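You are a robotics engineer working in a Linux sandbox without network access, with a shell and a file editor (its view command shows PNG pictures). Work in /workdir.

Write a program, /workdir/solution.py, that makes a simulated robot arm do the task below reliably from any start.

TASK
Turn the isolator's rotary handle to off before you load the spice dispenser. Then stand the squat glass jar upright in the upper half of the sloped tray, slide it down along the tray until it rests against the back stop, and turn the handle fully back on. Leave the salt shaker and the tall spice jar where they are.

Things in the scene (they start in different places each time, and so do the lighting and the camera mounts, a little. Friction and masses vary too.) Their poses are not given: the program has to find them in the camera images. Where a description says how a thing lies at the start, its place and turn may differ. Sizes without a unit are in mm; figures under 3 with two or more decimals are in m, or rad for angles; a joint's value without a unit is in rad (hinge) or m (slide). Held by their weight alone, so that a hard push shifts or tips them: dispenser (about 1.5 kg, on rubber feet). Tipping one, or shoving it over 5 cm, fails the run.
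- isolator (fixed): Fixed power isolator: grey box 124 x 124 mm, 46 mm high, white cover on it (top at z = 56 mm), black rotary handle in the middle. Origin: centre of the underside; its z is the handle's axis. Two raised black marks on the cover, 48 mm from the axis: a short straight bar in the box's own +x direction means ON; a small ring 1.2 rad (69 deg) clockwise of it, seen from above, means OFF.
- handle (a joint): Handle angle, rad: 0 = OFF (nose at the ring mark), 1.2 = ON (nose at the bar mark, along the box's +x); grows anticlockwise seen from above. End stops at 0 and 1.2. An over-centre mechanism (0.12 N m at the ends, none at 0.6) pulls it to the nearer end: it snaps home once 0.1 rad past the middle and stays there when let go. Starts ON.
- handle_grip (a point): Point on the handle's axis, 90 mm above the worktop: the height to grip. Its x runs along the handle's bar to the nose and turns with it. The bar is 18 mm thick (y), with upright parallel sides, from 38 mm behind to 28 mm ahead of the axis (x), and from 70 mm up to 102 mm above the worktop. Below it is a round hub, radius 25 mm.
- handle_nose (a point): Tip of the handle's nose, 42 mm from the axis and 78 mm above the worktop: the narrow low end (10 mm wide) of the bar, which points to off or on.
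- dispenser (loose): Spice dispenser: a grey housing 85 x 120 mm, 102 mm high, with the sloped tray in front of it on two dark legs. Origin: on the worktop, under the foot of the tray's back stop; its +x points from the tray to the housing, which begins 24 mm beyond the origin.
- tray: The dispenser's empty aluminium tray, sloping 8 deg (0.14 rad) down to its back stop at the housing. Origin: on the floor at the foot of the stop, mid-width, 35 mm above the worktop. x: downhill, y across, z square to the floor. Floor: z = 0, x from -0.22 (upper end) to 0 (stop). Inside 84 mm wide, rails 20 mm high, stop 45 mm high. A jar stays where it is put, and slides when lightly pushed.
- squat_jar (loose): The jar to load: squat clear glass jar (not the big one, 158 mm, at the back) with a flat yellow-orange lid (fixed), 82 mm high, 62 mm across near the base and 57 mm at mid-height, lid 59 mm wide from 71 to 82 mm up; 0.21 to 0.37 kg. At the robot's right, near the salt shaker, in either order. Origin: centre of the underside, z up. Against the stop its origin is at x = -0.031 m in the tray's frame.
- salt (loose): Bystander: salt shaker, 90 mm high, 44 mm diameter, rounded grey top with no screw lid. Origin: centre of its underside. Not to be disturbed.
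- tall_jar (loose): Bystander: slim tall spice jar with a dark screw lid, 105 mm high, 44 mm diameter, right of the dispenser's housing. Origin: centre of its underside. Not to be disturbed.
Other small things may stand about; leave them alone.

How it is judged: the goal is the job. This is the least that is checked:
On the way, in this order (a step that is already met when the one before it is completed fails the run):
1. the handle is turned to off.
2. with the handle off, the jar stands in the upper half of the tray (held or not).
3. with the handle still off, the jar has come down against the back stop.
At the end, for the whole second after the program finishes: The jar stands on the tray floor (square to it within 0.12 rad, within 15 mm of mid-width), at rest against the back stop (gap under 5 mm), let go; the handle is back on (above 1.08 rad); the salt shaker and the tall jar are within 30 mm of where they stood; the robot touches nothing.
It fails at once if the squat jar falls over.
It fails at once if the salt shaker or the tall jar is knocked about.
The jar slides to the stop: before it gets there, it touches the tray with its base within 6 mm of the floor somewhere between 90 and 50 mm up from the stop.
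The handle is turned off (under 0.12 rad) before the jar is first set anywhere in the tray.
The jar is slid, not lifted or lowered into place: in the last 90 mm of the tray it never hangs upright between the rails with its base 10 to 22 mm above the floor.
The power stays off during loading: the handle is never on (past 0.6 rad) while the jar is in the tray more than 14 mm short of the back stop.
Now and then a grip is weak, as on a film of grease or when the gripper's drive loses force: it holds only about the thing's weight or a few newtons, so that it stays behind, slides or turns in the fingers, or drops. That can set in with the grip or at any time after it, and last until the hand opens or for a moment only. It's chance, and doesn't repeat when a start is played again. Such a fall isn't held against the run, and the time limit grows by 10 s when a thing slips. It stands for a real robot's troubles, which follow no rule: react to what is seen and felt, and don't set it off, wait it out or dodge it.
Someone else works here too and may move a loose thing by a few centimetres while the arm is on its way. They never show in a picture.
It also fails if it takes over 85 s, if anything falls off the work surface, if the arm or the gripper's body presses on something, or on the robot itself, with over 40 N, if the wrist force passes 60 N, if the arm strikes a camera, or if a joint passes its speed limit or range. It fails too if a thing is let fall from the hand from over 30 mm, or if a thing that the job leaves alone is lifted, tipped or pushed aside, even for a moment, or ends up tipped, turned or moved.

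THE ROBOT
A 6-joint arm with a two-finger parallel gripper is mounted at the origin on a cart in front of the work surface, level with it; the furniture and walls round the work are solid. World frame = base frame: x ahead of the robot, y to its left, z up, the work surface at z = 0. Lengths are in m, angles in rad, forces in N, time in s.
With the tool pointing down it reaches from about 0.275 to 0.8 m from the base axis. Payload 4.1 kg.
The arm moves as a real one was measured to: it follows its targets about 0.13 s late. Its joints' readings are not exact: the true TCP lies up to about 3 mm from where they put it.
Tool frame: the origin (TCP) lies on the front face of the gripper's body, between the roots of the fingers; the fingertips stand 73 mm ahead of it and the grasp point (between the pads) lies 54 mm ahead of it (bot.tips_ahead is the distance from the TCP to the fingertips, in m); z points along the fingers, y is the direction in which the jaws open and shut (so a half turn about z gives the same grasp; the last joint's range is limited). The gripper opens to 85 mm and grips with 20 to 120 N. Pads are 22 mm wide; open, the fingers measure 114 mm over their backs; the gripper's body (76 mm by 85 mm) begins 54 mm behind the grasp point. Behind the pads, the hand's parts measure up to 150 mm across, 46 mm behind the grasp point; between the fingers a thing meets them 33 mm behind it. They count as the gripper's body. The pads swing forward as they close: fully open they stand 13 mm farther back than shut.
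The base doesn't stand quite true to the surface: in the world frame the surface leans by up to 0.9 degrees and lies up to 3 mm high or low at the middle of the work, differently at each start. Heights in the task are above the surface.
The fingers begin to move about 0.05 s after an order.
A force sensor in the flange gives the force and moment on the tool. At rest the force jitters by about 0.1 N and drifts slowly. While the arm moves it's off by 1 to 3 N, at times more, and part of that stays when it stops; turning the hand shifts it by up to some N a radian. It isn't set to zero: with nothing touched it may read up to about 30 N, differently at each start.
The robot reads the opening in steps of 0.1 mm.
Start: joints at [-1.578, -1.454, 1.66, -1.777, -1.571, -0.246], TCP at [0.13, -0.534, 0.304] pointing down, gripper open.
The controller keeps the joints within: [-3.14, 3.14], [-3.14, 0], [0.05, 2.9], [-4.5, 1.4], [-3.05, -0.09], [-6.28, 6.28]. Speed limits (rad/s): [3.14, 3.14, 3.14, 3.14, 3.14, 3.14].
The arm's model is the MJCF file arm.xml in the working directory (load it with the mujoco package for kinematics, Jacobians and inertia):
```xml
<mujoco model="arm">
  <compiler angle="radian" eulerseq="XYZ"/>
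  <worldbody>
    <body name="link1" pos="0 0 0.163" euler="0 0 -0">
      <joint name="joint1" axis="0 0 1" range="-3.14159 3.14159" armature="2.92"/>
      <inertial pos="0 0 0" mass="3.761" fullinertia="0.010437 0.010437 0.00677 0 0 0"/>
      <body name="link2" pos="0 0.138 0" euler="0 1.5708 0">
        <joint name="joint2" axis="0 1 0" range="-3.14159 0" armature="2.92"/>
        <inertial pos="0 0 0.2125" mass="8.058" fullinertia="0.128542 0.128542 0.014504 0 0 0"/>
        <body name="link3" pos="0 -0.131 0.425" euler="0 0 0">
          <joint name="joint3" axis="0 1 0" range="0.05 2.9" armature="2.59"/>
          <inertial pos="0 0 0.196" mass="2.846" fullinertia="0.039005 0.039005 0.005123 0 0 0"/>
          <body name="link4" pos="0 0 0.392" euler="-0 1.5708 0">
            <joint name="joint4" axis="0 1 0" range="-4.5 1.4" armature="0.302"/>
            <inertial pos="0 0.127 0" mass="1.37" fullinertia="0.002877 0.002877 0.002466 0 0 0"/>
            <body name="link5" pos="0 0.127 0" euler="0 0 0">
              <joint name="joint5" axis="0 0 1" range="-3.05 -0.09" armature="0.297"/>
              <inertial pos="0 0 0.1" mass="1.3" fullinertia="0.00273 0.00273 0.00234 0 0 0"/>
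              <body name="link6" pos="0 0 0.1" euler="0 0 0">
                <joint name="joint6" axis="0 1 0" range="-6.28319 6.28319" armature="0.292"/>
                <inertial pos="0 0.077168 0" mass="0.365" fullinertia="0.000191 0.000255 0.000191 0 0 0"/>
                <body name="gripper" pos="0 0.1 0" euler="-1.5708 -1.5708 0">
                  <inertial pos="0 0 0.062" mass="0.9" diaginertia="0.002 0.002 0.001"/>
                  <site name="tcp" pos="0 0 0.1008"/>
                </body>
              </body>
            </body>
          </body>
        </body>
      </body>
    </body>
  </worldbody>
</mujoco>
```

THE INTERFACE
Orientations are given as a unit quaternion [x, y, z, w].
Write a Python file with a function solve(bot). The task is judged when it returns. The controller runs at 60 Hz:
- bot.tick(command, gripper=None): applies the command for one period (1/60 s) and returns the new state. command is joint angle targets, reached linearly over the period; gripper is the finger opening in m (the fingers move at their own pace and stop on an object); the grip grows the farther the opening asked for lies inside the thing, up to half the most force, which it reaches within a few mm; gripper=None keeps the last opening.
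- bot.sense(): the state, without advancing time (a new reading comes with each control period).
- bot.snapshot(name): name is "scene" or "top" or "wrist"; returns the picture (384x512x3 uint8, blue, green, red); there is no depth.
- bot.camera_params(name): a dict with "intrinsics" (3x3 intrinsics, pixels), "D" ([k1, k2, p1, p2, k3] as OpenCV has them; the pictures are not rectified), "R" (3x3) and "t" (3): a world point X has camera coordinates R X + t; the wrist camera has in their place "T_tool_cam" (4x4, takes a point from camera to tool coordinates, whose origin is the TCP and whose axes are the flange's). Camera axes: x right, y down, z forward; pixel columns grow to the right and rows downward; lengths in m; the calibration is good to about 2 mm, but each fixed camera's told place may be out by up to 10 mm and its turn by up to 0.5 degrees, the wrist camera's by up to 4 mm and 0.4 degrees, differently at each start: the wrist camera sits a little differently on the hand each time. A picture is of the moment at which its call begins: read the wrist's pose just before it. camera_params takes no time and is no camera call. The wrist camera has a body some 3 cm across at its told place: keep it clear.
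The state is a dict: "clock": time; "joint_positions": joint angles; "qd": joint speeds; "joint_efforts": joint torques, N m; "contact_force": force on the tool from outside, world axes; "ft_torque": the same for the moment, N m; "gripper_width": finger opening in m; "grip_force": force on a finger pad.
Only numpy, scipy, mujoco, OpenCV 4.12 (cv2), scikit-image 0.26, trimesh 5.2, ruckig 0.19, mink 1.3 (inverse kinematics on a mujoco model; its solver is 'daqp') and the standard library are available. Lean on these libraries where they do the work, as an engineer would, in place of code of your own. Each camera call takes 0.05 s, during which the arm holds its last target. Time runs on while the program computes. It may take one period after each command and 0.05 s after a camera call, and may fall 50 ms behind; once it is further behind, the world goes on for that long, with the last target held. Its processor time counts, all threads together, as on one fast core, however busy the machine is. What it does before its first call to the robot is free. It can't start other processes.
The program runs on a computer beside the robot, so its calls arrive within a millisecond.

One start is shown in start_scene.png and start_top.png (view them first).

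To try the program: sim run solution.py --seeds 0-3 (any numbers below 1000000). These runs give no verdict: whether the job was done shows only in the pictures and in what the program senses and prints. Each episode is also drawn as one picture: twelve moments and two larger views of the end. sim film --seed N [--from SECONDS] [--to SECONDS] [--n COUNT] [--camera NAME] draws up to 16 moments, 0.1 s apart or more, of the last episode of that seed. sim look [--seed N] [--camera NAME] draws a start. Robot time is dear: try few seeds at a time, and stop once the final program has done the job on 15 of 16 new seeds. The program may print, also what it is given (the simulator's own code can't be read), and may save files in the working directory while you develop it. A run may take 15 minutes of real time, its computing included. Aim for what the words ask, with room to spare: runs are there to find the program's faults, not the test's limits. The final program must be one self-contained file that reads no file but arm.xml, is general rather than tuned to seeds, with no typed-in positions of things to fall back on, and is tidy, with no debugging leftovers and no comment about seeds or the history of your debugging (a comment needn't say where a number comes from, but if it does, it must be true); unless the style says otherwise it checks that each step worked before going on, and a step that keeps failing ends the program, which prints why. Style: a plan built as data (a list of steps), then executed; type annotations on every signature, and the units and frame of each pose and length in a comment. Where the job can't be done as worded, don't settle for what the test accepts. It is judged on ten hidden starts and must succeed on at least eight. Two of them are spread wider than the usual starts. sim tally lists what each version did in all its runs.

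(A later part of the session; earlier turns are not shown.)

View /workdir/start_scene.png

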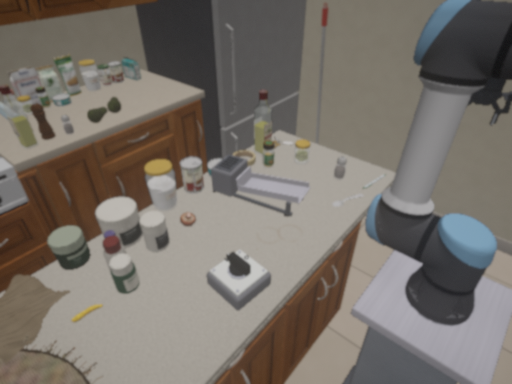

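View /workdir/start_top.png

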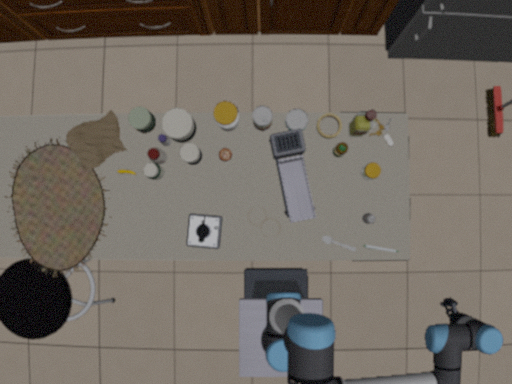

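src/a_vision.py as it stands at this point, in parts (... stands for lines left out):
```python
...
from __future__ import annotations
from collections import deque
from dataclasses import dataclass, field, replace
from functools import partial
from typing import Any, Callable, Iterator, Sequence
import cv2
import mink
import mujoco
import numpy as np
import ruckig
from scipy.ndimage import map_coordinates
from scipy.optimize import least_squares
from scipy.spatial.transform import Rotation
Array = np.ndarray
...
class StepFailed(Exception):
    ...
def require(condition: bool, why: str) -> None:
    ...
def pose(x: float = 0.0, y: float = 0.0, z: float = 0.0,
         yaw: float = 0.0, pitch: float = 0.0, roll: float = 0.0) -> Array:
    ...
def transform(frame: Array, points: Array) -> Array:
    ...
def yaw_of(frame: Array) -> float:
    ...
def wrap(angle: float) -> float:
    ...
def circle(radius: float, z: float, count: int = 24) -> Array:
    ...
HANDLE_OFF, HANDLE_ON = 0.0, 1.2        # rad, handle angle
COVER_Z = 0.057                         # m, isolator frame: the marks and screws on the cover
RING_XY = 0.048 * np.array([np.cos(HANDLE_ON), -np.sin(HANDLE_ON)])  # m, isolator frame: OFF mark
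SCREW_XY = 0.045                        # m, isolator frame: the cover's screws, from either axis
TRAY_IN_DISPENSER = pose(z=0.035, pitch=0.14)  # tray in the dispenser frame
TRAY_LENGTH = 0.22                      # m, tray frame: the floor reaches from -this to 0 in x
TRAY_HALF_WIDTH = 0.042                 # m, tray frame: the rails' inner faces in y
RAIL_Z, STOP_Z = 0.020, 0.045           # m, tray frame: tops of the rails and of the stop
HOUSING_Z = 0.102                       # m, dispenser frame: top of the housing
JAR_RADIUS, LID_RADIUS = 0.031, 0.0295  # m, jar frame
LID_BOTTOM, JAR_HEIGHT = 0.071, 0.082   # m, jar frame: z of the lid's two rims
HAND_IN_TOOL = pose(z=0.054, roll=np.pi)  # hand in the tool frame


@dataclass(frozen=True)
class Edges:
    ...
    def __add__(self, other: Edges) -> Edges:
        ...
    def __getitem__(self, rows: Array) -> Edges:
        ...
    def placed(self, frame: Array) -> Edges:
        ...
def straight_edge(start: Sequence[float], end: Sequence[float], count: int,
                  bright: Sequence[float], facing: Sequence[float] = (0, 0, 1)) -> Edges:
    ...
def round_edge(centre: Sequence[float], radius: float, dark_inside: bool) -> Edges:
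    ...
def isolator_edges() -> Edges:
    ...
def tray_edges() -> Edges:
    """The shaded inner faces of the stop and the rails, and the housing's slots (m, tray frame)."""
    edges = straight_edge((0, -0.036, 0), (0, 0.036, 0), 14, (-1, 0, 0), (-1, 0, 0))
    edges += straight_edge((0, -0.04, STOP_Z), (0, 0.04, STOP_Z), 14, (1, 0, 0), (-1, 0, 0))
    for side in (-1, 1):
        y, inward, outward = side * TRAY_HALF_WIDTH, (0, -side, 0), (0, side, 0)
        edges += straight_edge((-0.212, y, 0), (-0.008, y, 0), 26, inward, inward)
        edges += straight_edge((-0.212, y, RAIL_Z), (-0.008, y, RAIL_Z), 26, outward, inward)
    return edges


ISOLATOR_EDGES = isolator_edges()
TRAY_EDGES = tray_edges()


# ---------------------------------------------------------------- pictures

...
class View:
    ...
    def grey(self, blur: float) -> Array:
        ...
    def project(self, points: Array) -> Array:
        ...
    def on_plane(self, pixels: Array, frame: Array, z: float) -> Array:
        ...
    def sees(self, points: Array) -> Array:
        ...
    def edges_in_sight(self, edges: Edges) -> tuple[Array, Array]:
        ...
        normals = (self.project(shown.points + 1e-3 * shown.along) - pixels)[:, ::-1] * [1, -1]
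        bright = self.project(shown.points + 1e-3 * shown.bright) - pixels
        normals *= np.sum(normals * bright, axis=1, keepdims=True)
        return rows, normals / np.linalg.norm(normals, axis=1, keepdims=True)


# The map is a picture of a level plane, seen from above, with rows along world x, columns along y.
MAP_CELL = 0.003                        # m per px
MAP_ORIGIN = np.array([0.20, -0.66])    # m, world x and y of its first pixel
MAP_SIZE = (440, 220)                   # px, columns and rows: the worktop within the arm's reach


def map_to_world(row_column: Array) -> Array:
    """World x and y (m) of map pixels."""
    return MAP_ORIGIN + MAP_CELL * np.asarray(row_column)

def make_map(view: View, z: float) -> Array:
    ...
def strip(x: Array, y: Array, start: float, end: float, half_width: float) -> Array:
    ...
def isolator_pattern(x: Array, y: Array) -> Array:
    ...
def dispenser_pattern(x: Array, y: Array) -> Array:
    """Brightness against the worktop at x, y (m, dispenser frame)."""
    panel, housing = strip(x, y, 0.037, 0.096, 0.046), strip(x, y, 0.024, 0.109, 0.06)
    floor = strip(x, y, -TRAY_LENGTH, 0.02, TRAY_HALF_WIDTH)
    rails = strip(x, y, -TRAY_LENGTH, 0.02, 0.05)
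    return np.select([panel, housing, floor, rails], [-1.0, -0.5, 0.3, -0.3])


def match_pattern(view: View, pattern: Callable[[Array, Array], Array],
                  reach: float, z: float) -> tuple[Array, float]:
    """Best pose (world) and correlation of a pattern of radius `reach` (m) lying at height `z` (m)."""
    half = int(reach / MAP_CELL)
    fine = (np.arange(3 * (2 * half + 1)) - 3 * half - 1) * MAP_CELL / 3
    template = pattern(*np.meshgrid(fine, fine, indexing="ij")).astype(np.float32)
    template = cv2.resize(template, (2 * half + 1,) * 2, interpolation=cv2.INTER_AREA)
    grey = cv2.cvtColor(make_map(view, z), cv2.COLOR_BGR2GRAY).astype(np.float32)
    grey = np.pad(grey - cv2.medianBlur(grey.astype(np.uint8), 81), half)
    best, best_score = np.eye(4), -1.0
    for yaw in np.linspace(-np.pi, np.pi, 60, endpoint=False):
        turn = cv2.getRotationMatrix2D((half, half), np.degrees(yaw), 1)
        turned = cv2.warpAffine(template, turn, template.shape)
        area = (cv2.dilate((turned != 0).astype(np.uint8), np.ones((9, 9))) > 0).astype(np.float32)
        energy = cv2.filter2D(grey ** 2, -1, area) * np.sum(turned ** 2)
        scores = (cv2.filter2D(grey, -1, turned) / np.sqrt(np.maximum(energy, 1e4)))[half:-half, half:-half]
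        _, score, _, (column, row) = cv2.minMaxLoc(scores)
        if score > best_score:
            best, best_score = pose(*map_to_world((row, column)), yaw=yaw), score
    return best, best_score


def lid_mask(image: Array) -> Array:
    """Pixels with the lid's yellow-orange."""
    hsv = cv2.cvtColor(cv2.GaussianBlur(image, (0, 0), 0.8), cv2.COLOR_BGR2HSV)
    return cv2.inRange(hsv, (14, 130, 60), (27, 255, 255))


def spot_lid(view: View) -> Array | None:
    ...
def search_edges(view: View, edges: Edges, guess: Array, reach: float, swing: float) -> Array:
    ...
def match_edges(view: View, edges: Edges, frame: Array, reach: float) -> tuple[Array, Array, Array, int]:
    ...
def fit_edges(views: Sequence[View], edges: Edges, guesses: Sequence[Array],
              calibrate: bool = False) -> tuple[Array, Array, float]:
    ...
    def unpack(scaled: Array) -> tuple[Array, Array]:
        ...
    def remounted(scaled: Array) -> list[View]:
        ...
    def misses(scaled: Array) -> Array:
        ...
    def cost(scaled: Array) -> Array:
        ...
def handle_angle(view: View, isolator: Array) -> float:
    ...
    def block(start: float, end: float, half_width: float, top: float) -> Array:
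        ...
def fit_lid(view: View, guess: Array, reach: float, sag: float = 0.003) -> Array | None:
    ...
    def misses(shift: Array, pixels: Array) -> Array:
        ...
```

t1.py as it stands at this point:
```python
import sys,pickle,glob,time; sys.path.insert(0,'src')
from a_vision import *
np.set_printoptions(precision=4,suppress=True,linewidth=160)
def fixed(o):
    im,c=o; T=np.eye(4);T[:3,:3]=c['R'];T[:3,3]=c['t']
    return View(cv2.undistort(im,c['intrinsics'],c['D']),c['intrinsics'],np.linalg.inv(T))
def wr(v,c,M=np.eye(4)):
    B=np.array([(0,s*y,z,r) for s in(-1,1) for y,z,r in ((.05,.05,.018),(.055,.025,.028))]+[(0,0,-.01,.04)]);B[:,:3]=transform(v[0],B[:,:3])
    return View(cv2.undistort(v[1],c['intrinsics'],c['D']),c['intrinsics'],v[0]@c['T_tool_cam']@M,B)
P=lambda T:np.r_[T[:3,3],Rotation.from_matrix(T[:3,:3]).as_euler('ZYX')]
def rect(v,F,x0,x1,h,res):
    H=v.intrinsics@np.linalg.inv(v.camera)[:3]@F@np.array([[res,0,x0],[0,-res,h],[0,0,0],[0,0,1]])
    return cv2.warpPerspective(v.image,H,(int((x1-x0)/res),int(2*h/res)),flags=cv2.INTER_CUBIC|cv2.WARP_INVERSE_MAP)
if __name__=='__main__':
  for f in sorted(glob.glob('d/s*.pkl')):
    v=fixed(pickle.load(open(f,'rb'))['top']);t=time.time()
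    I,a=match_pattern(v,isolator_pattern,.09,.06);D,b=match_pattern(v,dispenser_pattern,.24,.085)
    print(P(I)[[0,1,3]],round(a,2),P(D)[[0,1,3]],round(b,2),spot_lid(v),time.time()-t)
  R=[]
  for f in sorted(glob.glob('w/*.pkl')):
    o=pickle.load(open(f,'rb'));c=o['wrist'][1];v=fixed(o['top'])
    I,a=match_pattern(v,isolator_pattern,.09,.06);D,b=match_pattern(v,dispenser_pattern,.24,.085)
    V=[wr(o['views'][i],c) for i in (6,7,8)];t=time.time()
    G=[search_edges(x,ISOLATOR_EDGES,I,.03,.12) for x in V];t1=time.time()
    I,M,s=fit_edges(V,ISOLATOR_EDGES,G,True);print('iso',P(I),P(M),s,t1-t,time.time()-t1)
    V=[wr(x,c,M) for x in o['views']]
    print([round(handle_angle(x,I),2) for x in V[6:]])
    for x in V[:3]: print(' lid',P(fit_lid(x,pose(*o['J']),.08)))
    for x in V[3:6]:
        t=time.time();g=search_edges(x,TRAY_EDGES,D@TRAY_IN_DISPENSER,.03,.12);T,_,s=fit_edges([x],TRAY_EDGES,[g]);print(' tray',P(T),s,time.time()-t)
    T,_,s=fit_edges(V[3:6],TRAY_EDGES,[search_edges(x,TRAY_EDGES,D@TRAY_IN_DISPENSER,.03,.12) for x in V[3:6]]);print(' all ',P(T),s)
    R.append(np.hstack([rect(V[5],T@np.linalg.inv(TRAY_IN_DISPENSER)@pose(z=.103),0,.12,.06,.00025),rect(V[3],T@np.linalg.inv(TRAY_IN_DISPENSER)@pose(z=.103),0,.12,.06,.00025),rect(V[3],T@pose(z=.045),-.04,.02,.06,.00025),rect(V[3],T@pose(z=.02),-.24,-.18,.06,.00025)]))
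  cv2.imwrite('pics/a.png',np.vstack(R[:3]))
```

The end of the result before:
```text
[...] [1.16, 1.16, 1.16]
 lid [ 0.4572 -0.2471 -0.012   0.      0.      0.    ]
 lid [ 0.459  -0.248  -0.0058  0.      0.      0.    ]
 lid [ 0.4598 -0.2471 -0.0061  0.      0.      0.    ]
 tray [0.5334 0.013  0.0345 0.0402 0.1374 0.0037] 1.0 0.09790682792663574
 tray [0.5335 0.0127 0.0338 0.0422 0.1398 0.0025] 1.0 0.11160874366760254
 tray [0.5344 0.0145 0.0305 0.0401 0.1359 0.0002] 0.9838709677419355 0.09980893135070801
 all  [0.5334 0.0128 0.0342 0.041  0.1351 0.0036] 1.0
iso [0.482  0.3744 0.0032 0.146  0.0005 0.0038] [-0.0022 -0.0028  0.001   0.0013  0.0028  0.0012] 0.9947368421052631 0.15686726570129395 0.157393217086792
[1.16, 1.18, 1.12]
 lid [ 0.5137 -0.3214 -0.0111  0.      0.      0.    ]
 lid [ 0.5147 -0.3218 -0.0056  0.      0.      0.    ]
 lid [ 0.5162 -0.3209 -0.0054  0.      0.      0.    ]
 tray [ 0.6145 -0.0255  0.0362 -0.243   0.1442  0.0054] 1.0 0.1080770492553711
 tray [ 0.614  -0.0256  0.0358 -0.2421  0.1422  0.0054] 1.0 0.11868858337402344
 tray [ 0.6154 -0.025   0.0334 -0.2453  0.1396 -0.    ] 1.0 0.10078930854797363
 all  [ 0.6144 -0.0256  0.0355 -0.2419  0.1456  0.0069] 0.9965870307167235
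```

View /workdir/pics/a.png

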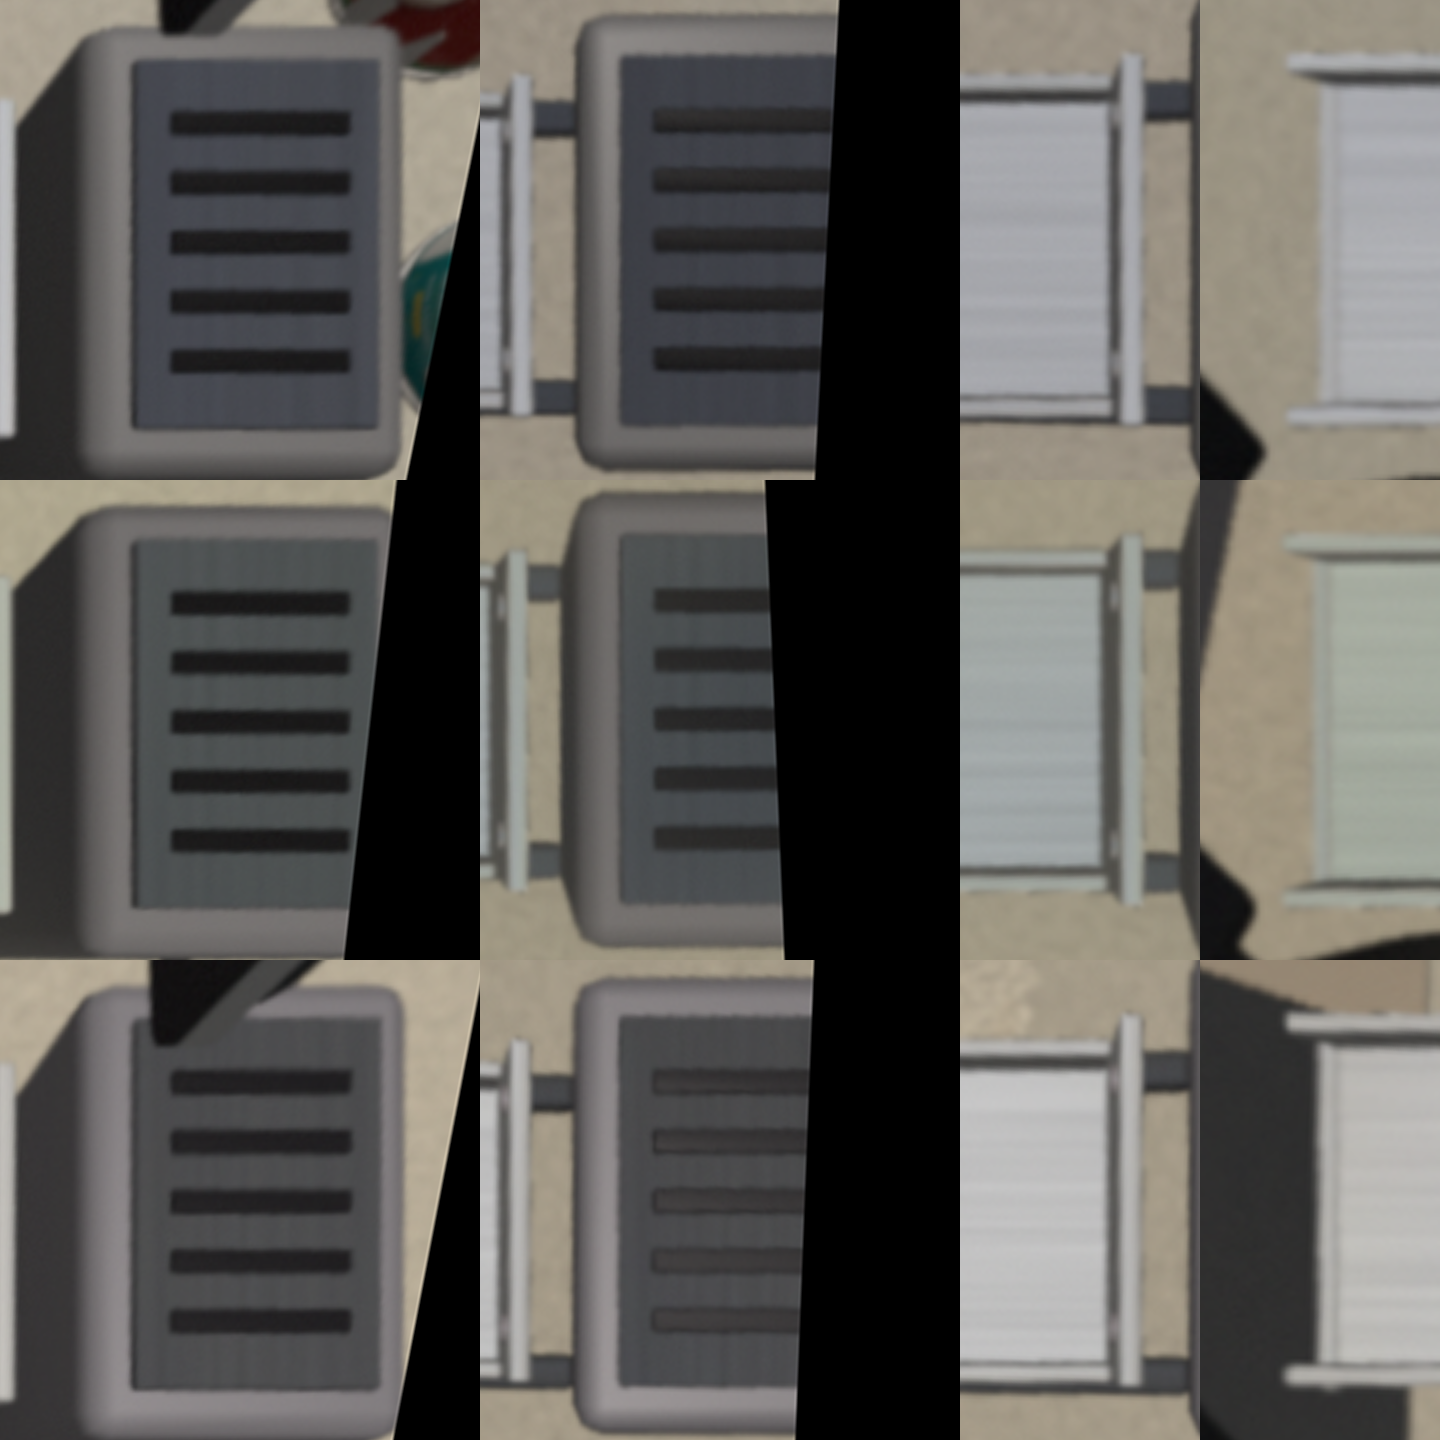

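```bash
cd /workdir; python - <<'E'
s=open('src/a_vision.py').read()
s=s.replace('''RAIL_Z), 26, outward, inward)
    return edges
''','''RAIL_Z), 26, outward, inward)
    to_tray = np.linalg.inv(TRAY_IN_DISPENSER)
    for y in 0.015 * np.arange(-2, 3):  # the slots, as measured in wrist pictures (m, dispenser frame)
        for x, outward in ((0.043, (-1, 0, 0)), (0.0875, (1, 0, 0))):
            edges += straight_edge((x, y - 0.001, SLOT_Z), (x, y + 0.001, SLOT_Z), 2, outward).placed(to_tray)
        for side in (-1, 1):
            start, end = ((x, y + 0.003 * side, SLOT_Z) for x in (0.048, 0.082))
            edges += straight_edge(start, end, 3, (0, side, 0)).placed(to_tray)
    return edges
''')
s=s.replace("HOUSING_Z = 0.102                       # m, dispenser frame: top of the housing","SLOT_Z = 0.1035                         # m, dispenser frame: the dark slots on top of the housing")
s=s.replace("JAR_RADIUS, LID_RADIUS = 0.031, 0.0295  # m, jar frame","JAR_RADIUS = 0.031                      # m, jar frame: near the base\nLID_RADIUS = 0.0287                     # m, jar frame: of the lid's outline in pictures")
s=s.replace("MAP_CELL = 0.003 ","MAP_CELL = 0.004 ").replace("(440, 220)","(330, 165)")
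a=s.index("def match_pattern"); b=s.index("def lid_mask")
s=s[:a]+'''def contrast_map(view: View, z: float) -> Array:
    """Brightness against the surrounding worktop, mapped on the plane at world height `z` (m)."""
    grey = cv2.cvtColor(make_map(view, z), cv2.COLOR_BGR2GRAY)
    return grey.astype(np.float32) / cv2.medianBlur(grey, 61).clip(1) - 1


def match_pattern(view: View, pattern: Callable[[Array, Array], Array],
                  middle: Array, reach: float) -> tuple[Array, float]:
    """Best pose (world) and correlation of a thing on the worktop, whose pattern lies level with the
    point `middle` (m, the thing's frame) and within `reach` (m) of it."""
    half = int(reach / MAP_CELL)
    fine = (np.arange(3 * (2 * half + 1)) - 3 * half - 1) * MAP_CELL / 3
    template = pattern(*np.meshgrid(fine + middle[0], fine + middle[1], indexing="ij")).astype(np.float32)
    template = cv2.resize(template, (2 * half + 1,) * 2, interpolation=cv2.INTER_AREA)
    contrast = np.pad(contrast_map(view, middle[2]), half)
    best, best_score = np.eye(4), -1.0
    for yaw in np.linspace(-np.pi, np.pi, 60, endpoint=False):
        turn = cv2.getRotationMatrix2D((half, half), np.degrees(yaw), 1)
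        turned = cv2.warpAffine(template, turn, template.shape)
        area = cv2.dilate((turned != 0).astype(np.float32), np.ones((7, 7)))
        energy = cv2.matchTemplate(contrast ** 2, area, cv2.TM_CCORR) * np.sum(turned ** 2)
        scores = cv2.matchTemplate(contrast, turned, cv2.TM_CCORR) / np.sqrt(np.maximum(energy, 1))
        _, score, _, (column, row) = cv2.minMaxLoc(scores)
        if score > best_score:
            best, best_score = pose(*map_to_world((row, column)), yaw=yaw) @ pose(*-middle[:2]), score
    return best, best_score


'''+s[b:]
open('src/a_vision.py','w').write(s)
t=open('t1.py').read()
t=t.replace("isolator_pattern,.09,.06","isolator_pattern,np.array([0,0,.06]),.1").replace("dispenser_pattern,.24,.085","dispenser_pattern,np.array([-.055,0,.085]),.19")
open('t1.py','w').write(t)
E
python t1.py
cat > src/b_arm.py <<'E'


# ---------------------------------------------------------------- the arm

PERIOD = 1 / 60         # s
OPEN = 0.085            # m, finger opening
JOINT_LIMITS = np.array([[-3.14, -3.14, 0.05, -4.5, -3.05, -6.28], [3.14, 0.0, 2.9, 1.4, -0.09, 6.28]])  # rad
BUMP_FORCE = 14.0       # N: more than this ends a move through what should be free space
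# Spheres x, y, z, r (m, hand frame) that cover the fingers and the palm.
HAND_SPHERES = np.array([[0, 0.05, 0.004, 0.018], [0, -0.05, 0.004, 0.018], [0, 0.055, 0.029, 0.028],
                         [0, -0.055, 0.029, 0.028], [0, 0, 0.064, 0.04]])


def profile(start: Sequence[float], end: Sequence[float], speed: float, acceleration: float) -> Iterator[Array]:
    """Smooth rest-to-rest positions, one per period; the limits are in their unit per s and per s^2."""
    count = len(start)
    request, trajectory = ruckig.InputParameter(count), ruckig.Trajectory(count)
    request.current_position, request.target_position = list(start), list(end)
    request.max_velocity, request.max_acceleration = [speed] * count, [acceleration] * count
    request.max_jerk = [8 * acceleration] * count
    request.synchronization = ruckig.Synchronization.Phase
    ruckig.Ruckig(count).calculate(request, trajectory)
    for time in np.arange(PERIOD, trajectory.duration + PERIOD, PERIOD):
        yield np.array(trajectory.at_time(min(time, trajectory.duration))[0])


def straight_path(start: Array, end: Array, speed: float) -> Iterator[Array]:
    """Poses (world), one per period, on a straight line at up to `speed` (m/s)."""
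    shift = end[:3, 3] - start[:3, 3]
    turn = Rotation.from_matrix(end[:3, :3] @ start[:3, :3].T).as_rotvec()
    length = max(np.linalg.norm(shift), 0.15 * np.linalg.norm(turn), 1e-5)  # m; 1 rad counts as 0.15 m
    for (travelled,) in profile([0.0], [length], speed, max(0.3, 3 * speed)):
        step = start.copy()
        step[:3, :3] = Rotation.from_rotvec(turn * travelled / length).as_matrix() @ start[:3, :3]
        step[:3, 3] += shift * travelled / length
        yield step


class Arm:
    """Motion, force and pictures. Every pose here is the hand's, in the world frame."""

    def __init__(self, bot: Any) -> None:
        self.bot = bot
        self.model = mink.Configuration(mujoco.MjModel.from_xml_path("arm.xml"))
        self.task = mink.FrameTask("tcp", "site", position_cost=1.0, orientation_cost=0.3)
        self.state = bot.sense()
        self.joints = np.array(self.state["joint_positions"])   # rad, last commanded
        self.target = self.forward(self.joints)                 # last commanded
        self.opening = OPEN                                     # m, last commanded
        self.forces = deque([self.state["contact_force"]], maxlen=10)  # N, world, latest readings
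        self.force_zero = self.forces[0]                        # N, world
        self.mount = np.eye(4)                                  # true wrist camera in the told one's frame

    def forward(self, joints: Array) -> Array:
        """The pose at the given joint angles (rad)."""
        self.model.update(joints)
        return self.model.get_transform_frame_to_world("tcp", "site").as_matrix() @ HAND_IN_TOOL

    def inverse(self, goal: Array, seed: Array) -> Array:
        """Joint angles (rad) near `seed` that give the pose `goal`."""
        self.model.update(seed)
        self.task.set_target(mink.SE3.from_matrix(goal @ np.linalg.inv(HAND_IN_TOOL)))
        for _ in range(60):
            step = mink.solve_ik(self.model, [self.task], 1.0, "daqp", damping=1e-6, limits=[])
            size = np.abs(step).max()
            self.model.integrate_inplace(step * 0.3 / max(size, 0.3), 1.0)
            if size < 1e-3:
                break
        joints = self.model.q
        within_limits = np.all((joints > JOINT_LIMITS[0] + 0.02) & (joints < JOINT_LIMITS[1] - 0.02))
        require(size < 1e-3 and within_limits, f"the point {goal[:3, 3].round(3)} is out of reach")
        return joints

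    @property
    def hand(self) -> Array:
        """The pose as the joints read it."""
        return self.forward(self.state["joint_positions"])

    @property
    def force(self) -> Array:
        """Smoothed force (N, world) on the hand since it was last zeroed."""
        return np.mean(list(self.forces)[-4:], axis=0) - self.force_zero

    @property
    def width(self) -> float:
        """Finger opening (m) as read."""
        return self.state["gripper_width"]

    def zero_force(self) -> None:
        self.force_zero = np.mean(self.forces, axis=0)

    def tick(self, goal: Array | None = None) -> None:
        """Run one period, commanding the pose `goal` or else the last joint angles."""
        if goal is not None:
            self.joints, self.target = self.inverse(goal, self.joints), goal
        self.state = self.bot.tick(self.joints, gripper=self.opening)
        self.forces.append(self.state["contact_force"])

    def wait(self, seconds: float) -> None:
        for _ in range(round(seconds / PERIOD)):
            self.tick()

    def settle(self) -> None:
        """Wait for the arm to catch up with its command."""
        for _ in range(40):
            self.tick()
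            if np.abs(self.state["joint_positions"] - self.joints).max() < 4e-4:
                break

    def swing(self, goal: Array) -> None:
        """Go to `goal` in joint space; for long moves above everything."""
        seed = self.joints.copy()
        base_turn = wrap(np.arctan2(goal[1, 3], goal[0, 3]) - np.arctan2(self.target[1, 3], self.target[0, 3]))
        seed[0] += base_turn
        seed[5] += base_turn - (yaw_of(goal) - yaw_of(self.target))
        end = self.inverse(goal, seed)
        for self.joints in profile(self.joints, end, 1.5, 3.5):
            self.tick()
        self.target = goal
        self.settle()

    def move(self, goal: Array, speed: float = 0.25, watch: Callable[[], None] | None = None) -> None:
        """Go straight to `goal` at up to `speed` (m/s), calling `watch` every period; back off at a bump."""
        self.zero_force()
        passed = []
        for step in straight_path(self.target, goal, speed):
            self.tick(step)
            passed.append(step)
            if watch is not None:
                watch()
            if np.linalg.norm(self.force) > BUMP_FORCE:
                for back in straight_path(self.target, passed[max(len(passed) - 18, 0)], 0.6):
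                    self.tick(back)
                self.settle()
                raise StepFailed("the hand bumped into something")
        self.settle()

    def rise_to(self, z: float) -> None:
        """Go up along the fingers until the grasp point is at world height `z` (m), unless it is higher."""
        if self.target[2, 3] < z - 0.002:
            self.move(self.target @ pose(z=(z - self.target[2, 3]) / self.target[2, 2]))

    def set_fingers(self, opening: float) -> None:
        """Ask for `opening` (m) and wait until the fingers stop."""
        self.opening = opening
        widths = deque(maxlen=8)
        for _ in range(120):
            self.tick()
            widths.append(self.width)
            if len(widths) == widths.maxlen and np.ptp(widths) < 3e-4:
                break

    def look(self, name: str = "wrist") -> View:
        """Take a picture with the named camera."""
        params = self.bot.camera_params(name)
        hand = self.forward(self.bot.sense()["joint_positions"])
        image = cv2.undistort(self.bot.snapshot(name), params["intrinsics"], params["D"])
        if name != "wrist":
            world_in_camera = np.vstack([np.c_[params["R"], params["t"]], [0, 0, 0, 1]])
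            return View(image, params["intrinsics"], np.linalg.inv(world_in_camera))
        camera = hand @ np.linalg.inv(HAND_IN_TOOL) @ params["T_tool_cam"] @ self.mount
        blockers = np.c_[transform(hand, HAND_SPHERES[:, :3]), HAND_SPHERES[:, 3]]
        return View(image, params["intrinsics"], camera, blockers)
E
cat > src/c_job.py <<'E'


# ---------------------------------------------------------------- the job

TRAVEL_Z = 0.21         # m, world height of the grasp point between places
HANDLE_GRIP_Z = 0.095   # m, isolator frame: grasp point on the handle, fingertips clear of the hub
JAR_GRIP_Z = 0.060      # m, jar frame: grasp point, with the pads on both the lid and the glass
JAR_SQUEEZE = 0.045     # m, finger opening asked for around the jar
CARRY_Z = 0.115         # m, world height of the carried jar's base: above the bystanders and the rails
STAND_X = -0.155        # m, tray frame: where the jar is stood, well inside the upper half
FLOOR_PRESS = 4.5       # N: the jar's weight and a little more, kept on the floor while it slides
STOP_PRESS = 4.5        # N: rise in the drag that means the jar has met the stop
MAX_GAP = 0.003         # m, between the jar and the stop


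@dataclass
class Job:
    """What is known so far."""
    arm: Arm
    isolator: Array = field(default_factory=pose)       # world
    tray: Array = field(default_factory=pose)           # world
    jar: Array = field(default_factory=pose)            # world, as last seen
    jar_in_hand: Array | None = None                    # hand frame, while it is held
    jar_in_tray: bool = False
    clutter: Array = field(default_factory=lambda: np.zeros((0, 3)))  # x, y (m, world) and weight


def offset(frame: Array, thing: Array) -> Array:
    """Origin (m) of the pose `thing` in `frame`, both given in the world."""
    return (np.linalg.inv(frame) @ thing)[:3, 3]


def level(frame: Array, z: float) -> Array:
    """An upright pose (world) at height `z` (m) with the place and heading of `frame` (world)."""
    return pose(frame[0, 3], frame[1, 3], z, yaw_of(frame))


def survey(job: Job) -> None:
    """Find everything roughly in the top camera."""
    view = job.arm.look("top")
    job.isolator, score = match_pattern(view, isolator_pattern, np.array([0, 0, 0.06]), 0.1)
    require(score > 0.55, "the isolator is not in sight")
    dispenser, score = match_pattern(view, dispenser_pattern, np.array([-0.055, 0, 0.085]), 0.19)
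    require(score > 0.55, "the dispenser is not in sight")
    job.tray = dispenser @ TRAY_IN_DISPENSER
    spot_jar(job, view)


def spot_jar(job: Job, view: View) -> None:
    """Note the jar's rough place in a top view, and whatever else stands out from the worktop."""
    lid = spot_lid(view)
    require(lid is not None, "the squat jar's lid is not in sight")
    job.jar = pose(*lid)
    contrast = contrast_map(view, 0.05)
    cells = np.argwhere(np.abs(contrast) > 0.13)
    values = contrast[tuple(cells.T)]
    clutter = np.c_[map_to_world(cells), np.where(values < 0, 1.0, 0.2)]
    job.clutter = clutter[np.linalg.norm(clutter[:, :2] - lid, axis=1) > 0.048]


# ---- the isolator

def over_handle(job: Job, angle: float, z: float) -> Array:
    """Hand pose (world) at height `z` (m, isolator frame), with the jaws across the bar at `angle` (rad)."""
    facing_back = abs(wrap(yaw_of(job.isolator) - HANDLE_ON / 2)) > 1.9
    return job.isolator @ pose(z=z, yaw=angle - HANDLE_ON + np.pi * facing_back)


def measure_isolator(job: Job) -> None:
    """Fit the isolator's pose and the wrist camera's mount to views from three sides."""
    arm, views, guesses = job.arm, [], []
    arm.mount = np.eye(4)
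    for angle, z in ((-0.4, TRAVEL_Z), (0.4, 0.15), (HANDLE_ON, 0.15)):
        arm.swing(over_handle(job, angle, z))
        views.append(arm.look())
        guesses.append(search_edges(views[-1], ISOLATOR_EDGES, job.isolator, 0.034, 0.14))
        job.isolator = guesses[-1]
    isolator, mount, share = fit_edges(views, ISOLATOR_EDGES, guesses, calibrate=True)
    require(share > 0.7, "the isolator's marks are not where they should be")
    job.isolator, arm.mount = isolator, mount


def read_handle(job: Job) -> float:
    """Look at the isolator from where the hand is; returns the handle angle (rad)."""
    view = job.arm.look()
    guess = search_edges(view, ISOLATOR_EDGES, job.isolator, 0.006, 0.0)
    isolator, _, share = fit_edges([view], ISOLATOR_EDGES, [guess])
    require(share > 0.5, "the isolator's marks are not in sight")
    return handle_angle(view, isolator)


def turn_handle(job: Job, goal: float) -> None:
    """Turn the handle to the end stop at `goal` (rad), let go and check it."""
    arm, start = job.arm, HANDLE_ON + HANDLE_OFF - goal
    arm.opening = OPEN
    if np.linalg.norm(offset(job.isolator, arm.target)[:2]) > 0.02:
        arm.rise_to(TRAVEL_Z)
        arm.swing(over_handle(job, start, TRAVEL_Z))
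    arm.move(over_handle(job, start, 0.15))
    angle = read_handle(job)
    if abs(angle - goal) > 0.09:
        twist(job, start if abs(angle - start) < 0.15 else angle, goal + 0.02 * np.sign(start - goal))
        arm.opening = OPEN
        arm.rise_to(0.15)
        angle = read_handle(job)
    require(abs(angle - goal) < 0.09, f"the handle stands at {angle:.2f} rad, not at {goal:.2f}")


def twist(job: Job, start: float, end: float) -> None:
    """Take the bar at angle `start`, turn it to `end` (rad) and let go, yielding to sideways force."""
    arm = job.arm
    arm.opening = 0.05
    arm.move(over_handle(job, start, HANDLE_GRIP_Z), 0.12)
    arm.wait(0.1)
    arm.zero_force()
    give = np.zeros(3)  # m, world: how far the hand has yielded

    def follow(angle: float) -> None:
        give[:] += 3e-4 * PERIOD * (arm.force - np.clip(arm.force, -2.5, 2.5))  # 0.3 mm/s per N
        arm.tick(pose(*give) @ over_handle(job, angle, HANDLE_GRIP_Z))
        require(np.linalg.norm(arm.force) < 35, "the handle resists")

    try:
        for arm.opening in np.r_[np.linspace(0.03, 0.015, 45), [0.015] * 15]:
            follow(start)
        require(0.013 < arm.width < 0.024, "the fingers missed the handle's bar")
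        for (angle,) in profile([start], [end], 0.9, 2.5):
            follow(angle)
        for _ in range(15):
            follow(end)
    finally:
        arm.set_fingers(0.04)


# ---- the tray and the jar

def see_tray(job: Job, view: View, jar: Array | None, reach: float) -> None:
    """Refit the tray, up to `reach` (m) from where it was; a jar at `jar` (world) hides part of it."""
    if jar is not None:
        centres = transform(jar, np.array([[0, 0, z] for z in (0.01, 0.04, 0.075)]))
        view = replace(view, blockers=np.vstack([view.blockers, np.c_[centres, [0.037] * 3]]))
    tray, _, share = fit_edges([view], TRAY_EDGES, [job.tray])
    if share < 0.85:
        guess = search_edges(view, TRAY_EDGES, job.tray, reach, 0.2)
        tray, _, share = fit_edges([view], TRAY_EDGES, [guess])
    require(share > 0.6, "the tray's edges are not where they should be")
    job.tray = tray


def measure_tray(job: Job) -> None:
    """Fit the tray's pose to views from the side and from above."""
    arm, views, guesses = job.arm, [], []
    arm.rise_to(TRAVEL_Z)
    for x, yaw, z in ((-0.05, -1.2, TRAVEL_Z), (-0.07, 0.0, TRAVEL_Z)):  # m and rad, tray frame
        arm.swing(level(job.tray @ pose(x, yaw=yaw), z))
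        views.append(arm.look())
        guesses.append(search_edges(views[-1], TRAY_EDGES, job.tray, 0.044, 0.14))
        job.tray = guesses[-1]
    tray, _, share = fit_edges(views, TRAY_EDGES, guesses)
    require(share > 0.7, "the tray's edges are not where they should be")
    job.tray = tray


def grasp_yaw(job: Job) -> float:
    """Heading (rad, world) of the hand that keeps the open fingers farthest from the jar's neighbours."""
    def crowding(yaw: float) -> float:
        x, y = ((job.clutter[:, :2] - job.jar[:2, 3]) @ pose(yaw=yaw)[:2, :2]).T
        clearance = np.hypot(np.maximum(np.abs(x) - 0.02, 0), np.maximum(np.abs(y) - 0.07, 0))  # m
        return float(job.clutter[:, 2] @ np.maximum(1 - clearance / 0.04, 0) ** 2)

    turns = np.linspace(-np.pi / 2, np.pi / 2, 25)
    return yaw_of(job.tray) + min(turns, key=lambda turn: crowding(yaw_of(job.tray) + turn) + abs(turn))


def over_jar(job: Job, z: float) -> Array:
    """Hand pose (world) on the jar's axis at height `z` (m, jar frame)."""
    if job.jar_in_tray:
        return job.jar @ pose(z=z)
    return pose(*job.jar[:2, 3], job.jar[2, 3] + z, grasp_yaw(job))


def see_jar(job: Job, view: View, reach: float) -> float:
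    """Refit the standing jar, up to `reach` (m) from where it was; returns how far it moved (m)."""
    support = job.tray if job.jar_in_tray else level(job.jar, offset(pose(), job.tray @ np.linalg.inv(TRAY_IN_DISPENSER))[2])
    jar = fit_lid(view, support @ pose(*offset(support, job.jar)[:2]), reach, 0.001)
    require(jar is not None, "the jar does not stand where it was")
    moved = np.linalg.norm(offset(job.jar, jar)[:2])
    job.jar = jar
    return float(moved)


def find_jar(job: Job) -> None:
    """With an empty hand, go above the jar and see where it stands."""
    arm = job.arm
    job.jar_in_hand = None
    if arm.opening != OPEN:
        arm.set_fingers(OPEN)
    arm.rise_to(TRAVEL_Z)
    arm.swing(level(over_jar(job, 0), TRAVEL_Z))
    view = arm.look()
    x, y, _ = offset(job.tray, job.jar)
    job.jar_in_tray = -TRAY_LENGTH < x < 0 and abs(y) < TRAY_HALF_WIDTH
    see_jar(job, view, 0.12)


def grasp_jar(job: Job) -> None:
    """Come down on the jar, following it if it has been moved, and close the fingers."""
    arm = job.arm
    for _ in range(4):
        arm.move(over_jar(job, JAR_HEIGHT + 0.035))
        if see_jar(job, arm.look(), 0.08) < 0.004:
            break
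    else:
        raise StepFailed("the jar does not stay put")
    arm.move(over_jar(job, JAR_GRIP_Z), 0.08)
    moved = see_jar(job, arm.look(), 0.03)
    require(moved < 0.008, "the jar is not between the fingers")
    if moved > 0.002:
        arm.move(arm.target @ pose(*offset(arm.target, job.jar)[:2]), 0.05)
    arm.set_fingers(JAR_SQUEEZE)
    require(0.052 < arm.width < 0.066, "the fingers did not close on the jar")
    job.jar_in_hand = pose(z=-JAR_GRIP_Z)
    job.jar_in_hand = see_held_jar(job, arm.look())


def see_held_jar(job: Job, view: View) -> Array:
    """The held jar's pose in the hand frame."""
    jar = fit_lid(view, job.arm.hand @ job.jar_in_hand, 0.05, 0.02)
    require(jar is not None, "the jar is not in the hand")
    job.jar = jar
    return np.linalg.inv(job.arm.hand) @ jar


def check_hold(job: Job, view: View) -> None:
    slip = offset(job.jar_in_hand, see_held_jar(job, view))
    require(np.linalg.norm(slip) < 0.005, "the jar has slipped in the fingers")


def watch_hold(job: Job) -> None:
    job.jar = job.arm.hand @ job.jar_in_hand
    require(job.arm.width > 0.052, "the jar has left the fingers")


def holding_at(job: Job, jar: Array) -> Array:
    """Hand pose (world) that puts the held jar at the pose `jar` (world)."""
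    return jar @ np.linalg.inv(job.jar_in_hand)


def lift_jar(job: Job) -> None:
    arm = job.arm
    arm.move(pose(z=0.015) @ arm.target, 0.08, partial(watch_hold, job))
    check_hold(job, arm.look())
    arm.move(level(arm.target, CARRY_Z + JAR_GRIP_Z), 0.2, partial(watch_hold, job))
    check_hold(job, arm.look())


def carry_jar(job: Job) -> None:
    arm = job.arm
    height = CARRY_Z - (job.tray @ pose(STAND_X))[2, 3]  # m, tray frame
    arm.move(holding_at(job, job.tray @ pose(STAND_X, 0, height)), 0.2, partial(watch_hold, job))
    view = arm.look()
    check_hold(job, view)
    see_tray(job, view, job.jar, 0.044)


def stand_jar(job: Job) -> None:
    """Lower the jar until the tray's floor carries it."""
    arm = job.arm
    arm.move(holding_at(job, job.tray @ pose(STAND_X, 0, RAIL_Z + 0.01)), 0.12, partial(watch_hold, job))
    arm.move(holding_at(job, job.tray @ pose(STAND_X, 0, 0.007)), 0.06, partial(watch_hold, job))
    arm.wait(0.15)
    arm.zero_force()
    for step in straight_path(arm.target, holding_at(job, job.tray @ pose(STAND_X, 0, -0.008)), 0.008):
        arm.tick(step)
        if arm.force @ job.tray[:3, 2] > FLOOR_PRESS - 1:
            break
    else:
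        raise StepFailed("the tray's floor was not felt")
    arm.tick(arm.hand)
    job.jar_in_tray = True


def slide_jar(job: Job) -> None:
    """Slide the held jar down the floor, pressing lightly on it, until the stop is felt."""
    arm = job.arm
    x, y, z = offset(job.tray, arm.target @ job.jar_in_hand)  # m, tray frame: the jar, as commanded
    lowest, speed, drags = z - 0.005, 0.0, []
    while x < -JAR_RADIUS + 0.012:
        drag, _, press = arm.force @ job.tray[:3, :3] * [-1, 1, 1]  # N, tray frame
        drags.append(drag)
        if len(drags) > 30 and drag > np.median(drags[-90:]) + STOP_PRESS:
            break
        speed += np.clip((0.035 if x < -JAR_RADIUS - 0.012 else 0.007) - speed, -0.002, 0.002)
        x += speed * PERIOD
        z = max(z + 3e-4 * PERIOD * (press - FLOOR_PRESS), lowest)
        arm.tick(holding_at(job, job.tray @ pose(x, y, z)))
        watch_hold(job)
    arm.tick(arm.hand)
    arm.wait(0.2)


def release_jar(job: Job) -> None:
    """Let go, and check from above that the jar rests against the stop."""
    arm = job.arm
    arm.set_fingers(OPEN)
    job.jar_in_hand = None
    arm.rise_to(0.19)
    view = arm.look()
    see_tray(job, view, job.jar, 0.02)
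    see_jar(job, view, 0.15)
    x, y, _ = offset(job.tray, job.jar)
    require(abs(x + JAR_RADIUS) < MAX_GAP and abs(y) < 0.013, f"the jar is {-x - JAR_RADIUS:.3f} m from the stop")


def withdraw(job: Job) -> None:
    job.arm.rise_to(TRAVEL_Z)


# ---------------------------------------------------------------- the plan

@dataclass(frozen=True)
class Step:
    name: str
    run: Callable[[Job], None]      # raises StepFailed unless it has worked
    retry_from: str | None = None   # where to go on after a failure; by default the step itself
    outside_tray: bool = False      # left out once the jar stands in the tray
    attempts: int = 3


PLAN = [
    Step("survey", survey),
    Step("measure the isolator", measure_isolator),
    Step("switch off", partial(turn_handle, goal=HANDLE_OFF)),
    Step("measure the tray", measure_tray),
    Step("find the jar", find_jar),
    Step("grasp the jar", grasp_jar, "find the jar"),
    Step("lift the jar", lift_jar, "find the jar", outside_tray=True),
    Step("carry the jar", carry_jar, "find the jar", outside_tray=True),
    Step("stand the jar", stand_jar, "find the jar", outside_tray=True),
    Step("slide the jar", slide_jar, "find the jar"),
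    Step("release the jar", release_jar, "find the jar"),
    Step("switch on", partial(turn_handle, goal=HANDLE_ON)),
    Step("withdraw", withdraw),
]


def execute(plan: Sequence[Step], job: Job) -> None:
    """Run the steps in order, retrying as each one says; one that keeps failing ends the program."""
    names = [step.name for step in plan]
    failures = dict.fromkeys(names, 0)
    index = 0
    while index < len(plan):
        step = plan[index]
        index += 1
        if step.outside_tray and job.jar_in_tray:
            continue
        try:
            step.run(job)
        except StepFailed as failure:
            failures[step.name] += 1
            print(f"{job.arm.state['clock']:.1f} s: '{step.name}' failed: {failure}")
            if failures[step.name] >= step.attempts:
                print(f"Giving up: '{step.name}' failed {step.attempts} times.")
                return
            index = names.index(step.retry_from or step.name)
    print(f"Done at {job.arm.state['clock']:.1f} s.")


def solve(bot: Any) -> None:
    execute(PLAN, Job(Arm(bot)))
E
cat > src/z_dev.py <<'E'

import pickle as _pk, time as _tm
np.set_printoptions(precision=4,suppress=True,linewidth=170)
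_L={'log':[],'views':[],'steps':[]}
_P=lambda T:np.r_[T[:3,3],Rotation.from_matrix(T[:3,:3]).as_euler('ZYX')]
_t=Arm.tick
def _tick(self,goal=None):
    _t(self,goal); _L['log'].append((self.joints.copy(),self.opening,dict(self.state),self.force_zero))
Arm.tick=_tick
_lk=Arm.look
def _look(self,name='wrist'):
    v=_lk(self,name); _L['views'].append((self.state['clock'],name,vars(v),self.hand)); return v
Arm.look=_look
_out=[]
def _w(name,fmt):
    f=globals()[name]
    def g(*a,**k):
        r=f(*a,**k); _out.append(fmt(r,a)); return r
    globals()[name]=g
_w('fit_edges',lambda r,a:f'fit{r[2]:.2f}')
_w('handle_angle',lambda r,a:f'ang{r:.2f}')
_w('match_pattern',lambda r,a:f'pat{r[1]:.2f}')
_w('see_held_jar',lambda r,a:f'held{(r[:3,3]*1e3).round(1)}')
_w('see_jar',lambda r,a:f'mv{r*1e3:.1f},z{a[0].jar[2,3]*1e3:.1f}')
def _ws(s):
    def run(job):
        t=job.arm.state['clock']; _L['steps'].append((t,s.name))
        try: s.run(job)
        finally:
            x=''
            if s.name.split()[0] in('stand','slide'): x=f"cmd {offset(job.tray,job.arm.hand@job.jar_in_hand)*1e3 if job.jar_in_hand is not None else ''}"
            if s.name.startswith('release'): x=f'jar in tray {offset(job.tray,job.jar)*1e3}'
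            if s.name=='measure the isolator': x=f'{_P(job.isolator)} mount {_P(job.arm.mount)}'
            if s.name in('measure the tray','carry the jar'): x=f'{_P(job.tray)}'
            if s.name=='grasp the jar': x=f'{_P(job.arm.target)} w {job.arm.width:.4f}'
            _L['steps'][-1]+=(job.tray.copy(),job.jar.copy())
            _L.setdefault('txt',[]).append(f"[{t:.1f}] {s.name}: {' '.join(_out)} {x}"); _out.clear()
            if VERBOSE: print(_L['txt'][-1])
    return replace(s,run=run)
import os as _os
VERBOSE=_os.path.exists('verbose')
def solve(bot):
    try: execute([_ws(s) for s in PLAN],Job(Arm(bot)))
    finally:
        n=f'logs/{_tm.time_ns()%10**12//10**6}.pkl'; _pk.dump(_L,open(n,'wb')); print(n,[t for t in _L['txt'] if 'release' in t][-1:])
E
mkdir -p logs; touch verbose; cat > mk.sh <<'E'
cat src/a_vision.py src/b_arm.py src/c_job.py > solution.py; cat solution.py src/z_dev.py > dev.py
E
sh mk.sh; sim run dev.py --seeds 0-1
```

```text
[0.48  0.416 0.   ] 0.84 [ 0.5898 -0.0086  0.2094] 0.85 [ 0.4546 -0.3822] 0.37140440940856934
[0.492  0.376  0.1047] 0.88 [ 0.6138 -0.0234 -0.2094] 0.89 [ 0.5186 -0.3218] 0.37218451499938965
[ 0.424   0.268  -0.1047] 0.92 [ 0.6218 -0.0114 -0.2094] 0.87 [ 0.5873 -0.2624] 0.3781721591949463
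[ 0.404   0.328  -0.3142] 0.89 [0.531 0.    0.   ] 0.89 [ 0.4732 -0.2796] 0.3653891086578369
[ 0.5     0.244  -0.2094] 0.92 [ 0.5978  0.0166 -0.2094] 0.89 [ 0.4566 -0.1862] 0.37635254859924316
[ 0.476  0.288 -0.733] 0.91 [ 0.6187  0.1023 -0.1047] 0.85 [ 0.52  -0.185] 0.3729526996612549
[0.492  0.344  0.1047] 0.88 [ 0.5427 -0.0297 -0.1047] 0.87 [ 0.4566 -0.2131] 0.36449289321899414
[ 0.476   0.388  -0.1047] 0.87 [ 0.6347  0.0023 -0.1047] 0.86 [ 0.4771 -0.1975] 0.36144447326660156
iso [ 0.4148  0.2635 -0.0005 -0.1134  0.0001  0.0035] [-0.0011 -0.0031 -0.0012 -0.0004 -0.0025  0.0003] 0.9787234042553191 0.2214667797088623 0.15143704414367676
[1.16, 1.18, 1.2]
 lid [ 0.5794 -0.2654 -0.0061  0.      0.      0.    ]
 lid [ 0.5967 -0.2744 -0.0043  0.      0.      0.    ]
 lid [ 0.5957 -0.2752 -0.0043  0.      0.      0.    ]
 tray [ 0.6186 -0.0159  0.0326 -0.2109  0.143   0.0059] 1.0 0.17581963539123535
 tray [ 0.6182 -0.0162  0.0331 -0.2093  0.1401  0.0025] 1.0 0.16012334823608398
 tray [ 0.6186 -0.016   0.0319 -0.2151  0.139   0.0072] 1.0 0.19130897521972656
 all  [ 0.6184 -0.0159  0.0321 -0.2087  0.1474  0.0096] 0.9973118279569892
iso [ 0.4859  0.4026 -0.0003 -0.0127  0.0047 -0.0003] [ 0.002  -0.0018 -0.0007 -0.0002 -0.0001  0.0016] 0.9895833333333334 0.17082524299621582 0.15374326705932617
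[1.18, 1.18, 1.16]
 lid [ 0.462  -0.3989 -0.001   0.      0.      0.    ]
 lid [ 0.4633 -0.3992  0.0025  0.      0.      0.    ]
 lid [ 0.4621 -0.3999  0.0021  0.      0.      0.    ]
 tray [ 0.6021 -0.022   0.035   0.2233  0.1489  0.0011] 1.0 0.1641254425048828
 tray [ 0.6077 -0.0208  0.0345  0.2235  0.1439  0.0025] 1.0 0.13115215301513672
 tray [ 0.6025 -0.0217  0.0325  0.2186  0.144   0.0032] 1.0 0.19088053703308105
 all  [ 0.6019 -0.022   0.0336  0.2237  0.1543  0.0051] 0.9826589595375722
iso [ 0.4035  0.3396 -0.0022 -0.3481 -0.0028  0.0041] [-0.0006 -0.0001 -0.0013  0.0003  0.0006 -0.0003] 0.9831460674157303 0.17877817153930664 0.16177654266357422
[1.16, 1.16, 1.16]
 lid [ 0.4596 -0.2486 -0.0044  0.      0.      0.    ]
 lid [ 0.4613 -0.2493 -0.0011  0.      0.      0.    ]
 lid [ 0.4598 -0.2499 -0.0014  0.      0.      0.    ]
 tray [0.5333 0.013  0.0331 0.0361 0.1359 0.0037] 0.9888888888888889 0.17710471153259277
 tray [0.5334 0.0127 0.034  0.0422 0.1397 0.0051] 1.0 0.12943267822265625
 tray [0.5336 0.0129 0.0336 0.037  0.1322 0.0053] 1.0 0.1516120433807373
 all  [0.5335 0.0128 0.0339 0.039  0.1321 0.007 ] 0.991701244813278
iso [0.482  0.3745 0.0032 0.1459 0.0004 0.004 ] [-0.0022 -0.0028  0.001   0.0012  0.0027  0.0014] 0.9842105263157894 0.18470430374145508 0.15423321723937988
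[1.16, 1.18, 1.12]
 lid [ 0.5159 -0.322  -0.0035  0.      0.      0.    ]
 lid [ 0.5168 -0.3223 -0.001   0.      0.      0.    ]
 lid [ 0.5158 -0.323  -0.0009  0.      0.      0.    ]
 tray [ 0.6145 -0.0255  0.0356 -0.2434  0.1459  0.0074] 0.9927007299270073 0.1783294677734375
 tray [ 0.614  -0.0256  0.0358 -0.2421  0.1424  0.0054] 1.0 0.1299574375152588
 tray [ 0.6151 -0.0256  0.0342 -0.2484  0.1379  0.0072] 1.0 0.1508193016052246
 all  [ 0.6144 -0.0256  0.035  -0.2421  0.1475  0.0105] 0.9892761394101877
seed 0: ran (45.23 s, 0.57 s of it while the program computed)
  peaks (forces smoothed over 0.04 s; joint_speed as a share of its limit): {'wrist_N': 10.09, 'joint_speed': 0.47}
  printed:
    [0.0] survey: pat0.87 pat0.89 
    [0.0] measure the isolator: fit0.99 [ 0.4822  0.3742  0.003   0.1462 -0.0002  0.004 ] mount [-0.0018 -0.003   0.0008  0.0008  0.0014  0.0013]
    [5.3] switch off: fit1.00 ang1.18 fit0.97 ang-0.02 
    [11.4] measure the tray: fit1.00 [ 0.6147 -0.0257  0.035  -0.2431  0.1458  0.0112]
    [15.5] find the jar: mv2.3,z-2.6 
    [16.9] grasp the jar: mv1.0,z-0.3 mv0.7,z-0.2 held[  1.1  -0.8 -59.5] [ 0.5172 -0.3229  0.0597 -0.2431  0.      0.    ] w 0.0581
    [19.7] lift the jar: held[  1.1  -0.8 -59.6] held[  1.   -0.8 -59.8] 
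    [21.8] carry the jar: held[  1.   -0.8 -59.9] fit1.00 [ 0.6147 -0.0259  0.0357 -0.2426  0.145   0.0138]
    [24.2] stand the jar:  cmd [-154.8633   -0.023     2.7337]
    [26.9] slide the jar:  cmd [-28.5907  -0.0792   3.3085]
    [32.2] release the jar: fit0.97 mv3.2,z39.6 jar in tray [-32.1127   0.7662  -0.0253]
    [33.7] switch on: fit1.00 ang-0.02 fit0.94 ang1.18 
    [42.8] withdraw:  
    Done at 43.8 s.
    logs/324045.pkl ['[32.2] release the jar: fit0.97 mv3.2,z39.6 jar in tray [-32.1127   0.7662  -0.0253]']
seed 1: ran (46.29 s, 0.72 s of it while the program computed)
  peaks (forces smoothed over 0.04 s; joint_speed as a share of its limit): {'wrist_N': 10.09, 'joint_speed': 0.47}
  printed:
    [0.0] survey: pat0.84 pat0.85 
    [0.0] measure the isolator: fit1.00 [ 0.4859  0.4024 -0.0006 -0.0137  0.0044 -0.0012] mount [ 0.0022 -0.0018 -0.0009 -0.0001 -0.0001  0.0014]
    [5.6] switch off: fit0.98 ang1.20 fit0.99 ang-0.04 
    [11.7] measure the tray: fit0.97 [ 0.6019 -0.0221  0.0334  0.2241  0.1526  0.0084]
    [16.1] find the jar: mv18.6,z-0.5 
    [17.6] grasp the jar: mv1.7,z3.4 mv1.1,z3.9 held[  1.5  -0.9 -59.2] [ 0.4637 -0.3995  0.0634  0.2241  0.      0.    ] w 0.0580
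    [20.4] lift the jar: held[  1.5  -1.  -59.3] held[  1.5  -1.  -59.1] 
    [22.5] carry the jar: held[  1.8  -1.1 -58.5] fit1.00 [ 0.6022 -0.0224  0.0343  0.2235  0.1534  0.0121]
    [24.9] stand the jar:  cmd [-154.8667   -0.0895    3.9739]
    [27.5] slide the jar:  cmd [-27.6349  -0.2486   4.3611]
    [33.0] release the jar: fit0.97 mv4.7,z39.2 jar in tray [-32.8874   1.3483   0.5093]
    [34.4] switch on: fit0.99 ang-0.02 fit0.98 ang1.18 
    [43.9] withdraw:  
    Done at 44.9 s.
    logs/326530.pkl ['[33.0] release the jar: fit0.97 mv4.7,z39.2 jar in tray [-32.8874   1.3483   0.5093]']
seed 0 drawn, picture: /workdir/pics/film_18_0.png
seed 1 drawn, picture: /workdir/pics/film_18_1.png
2 run
```

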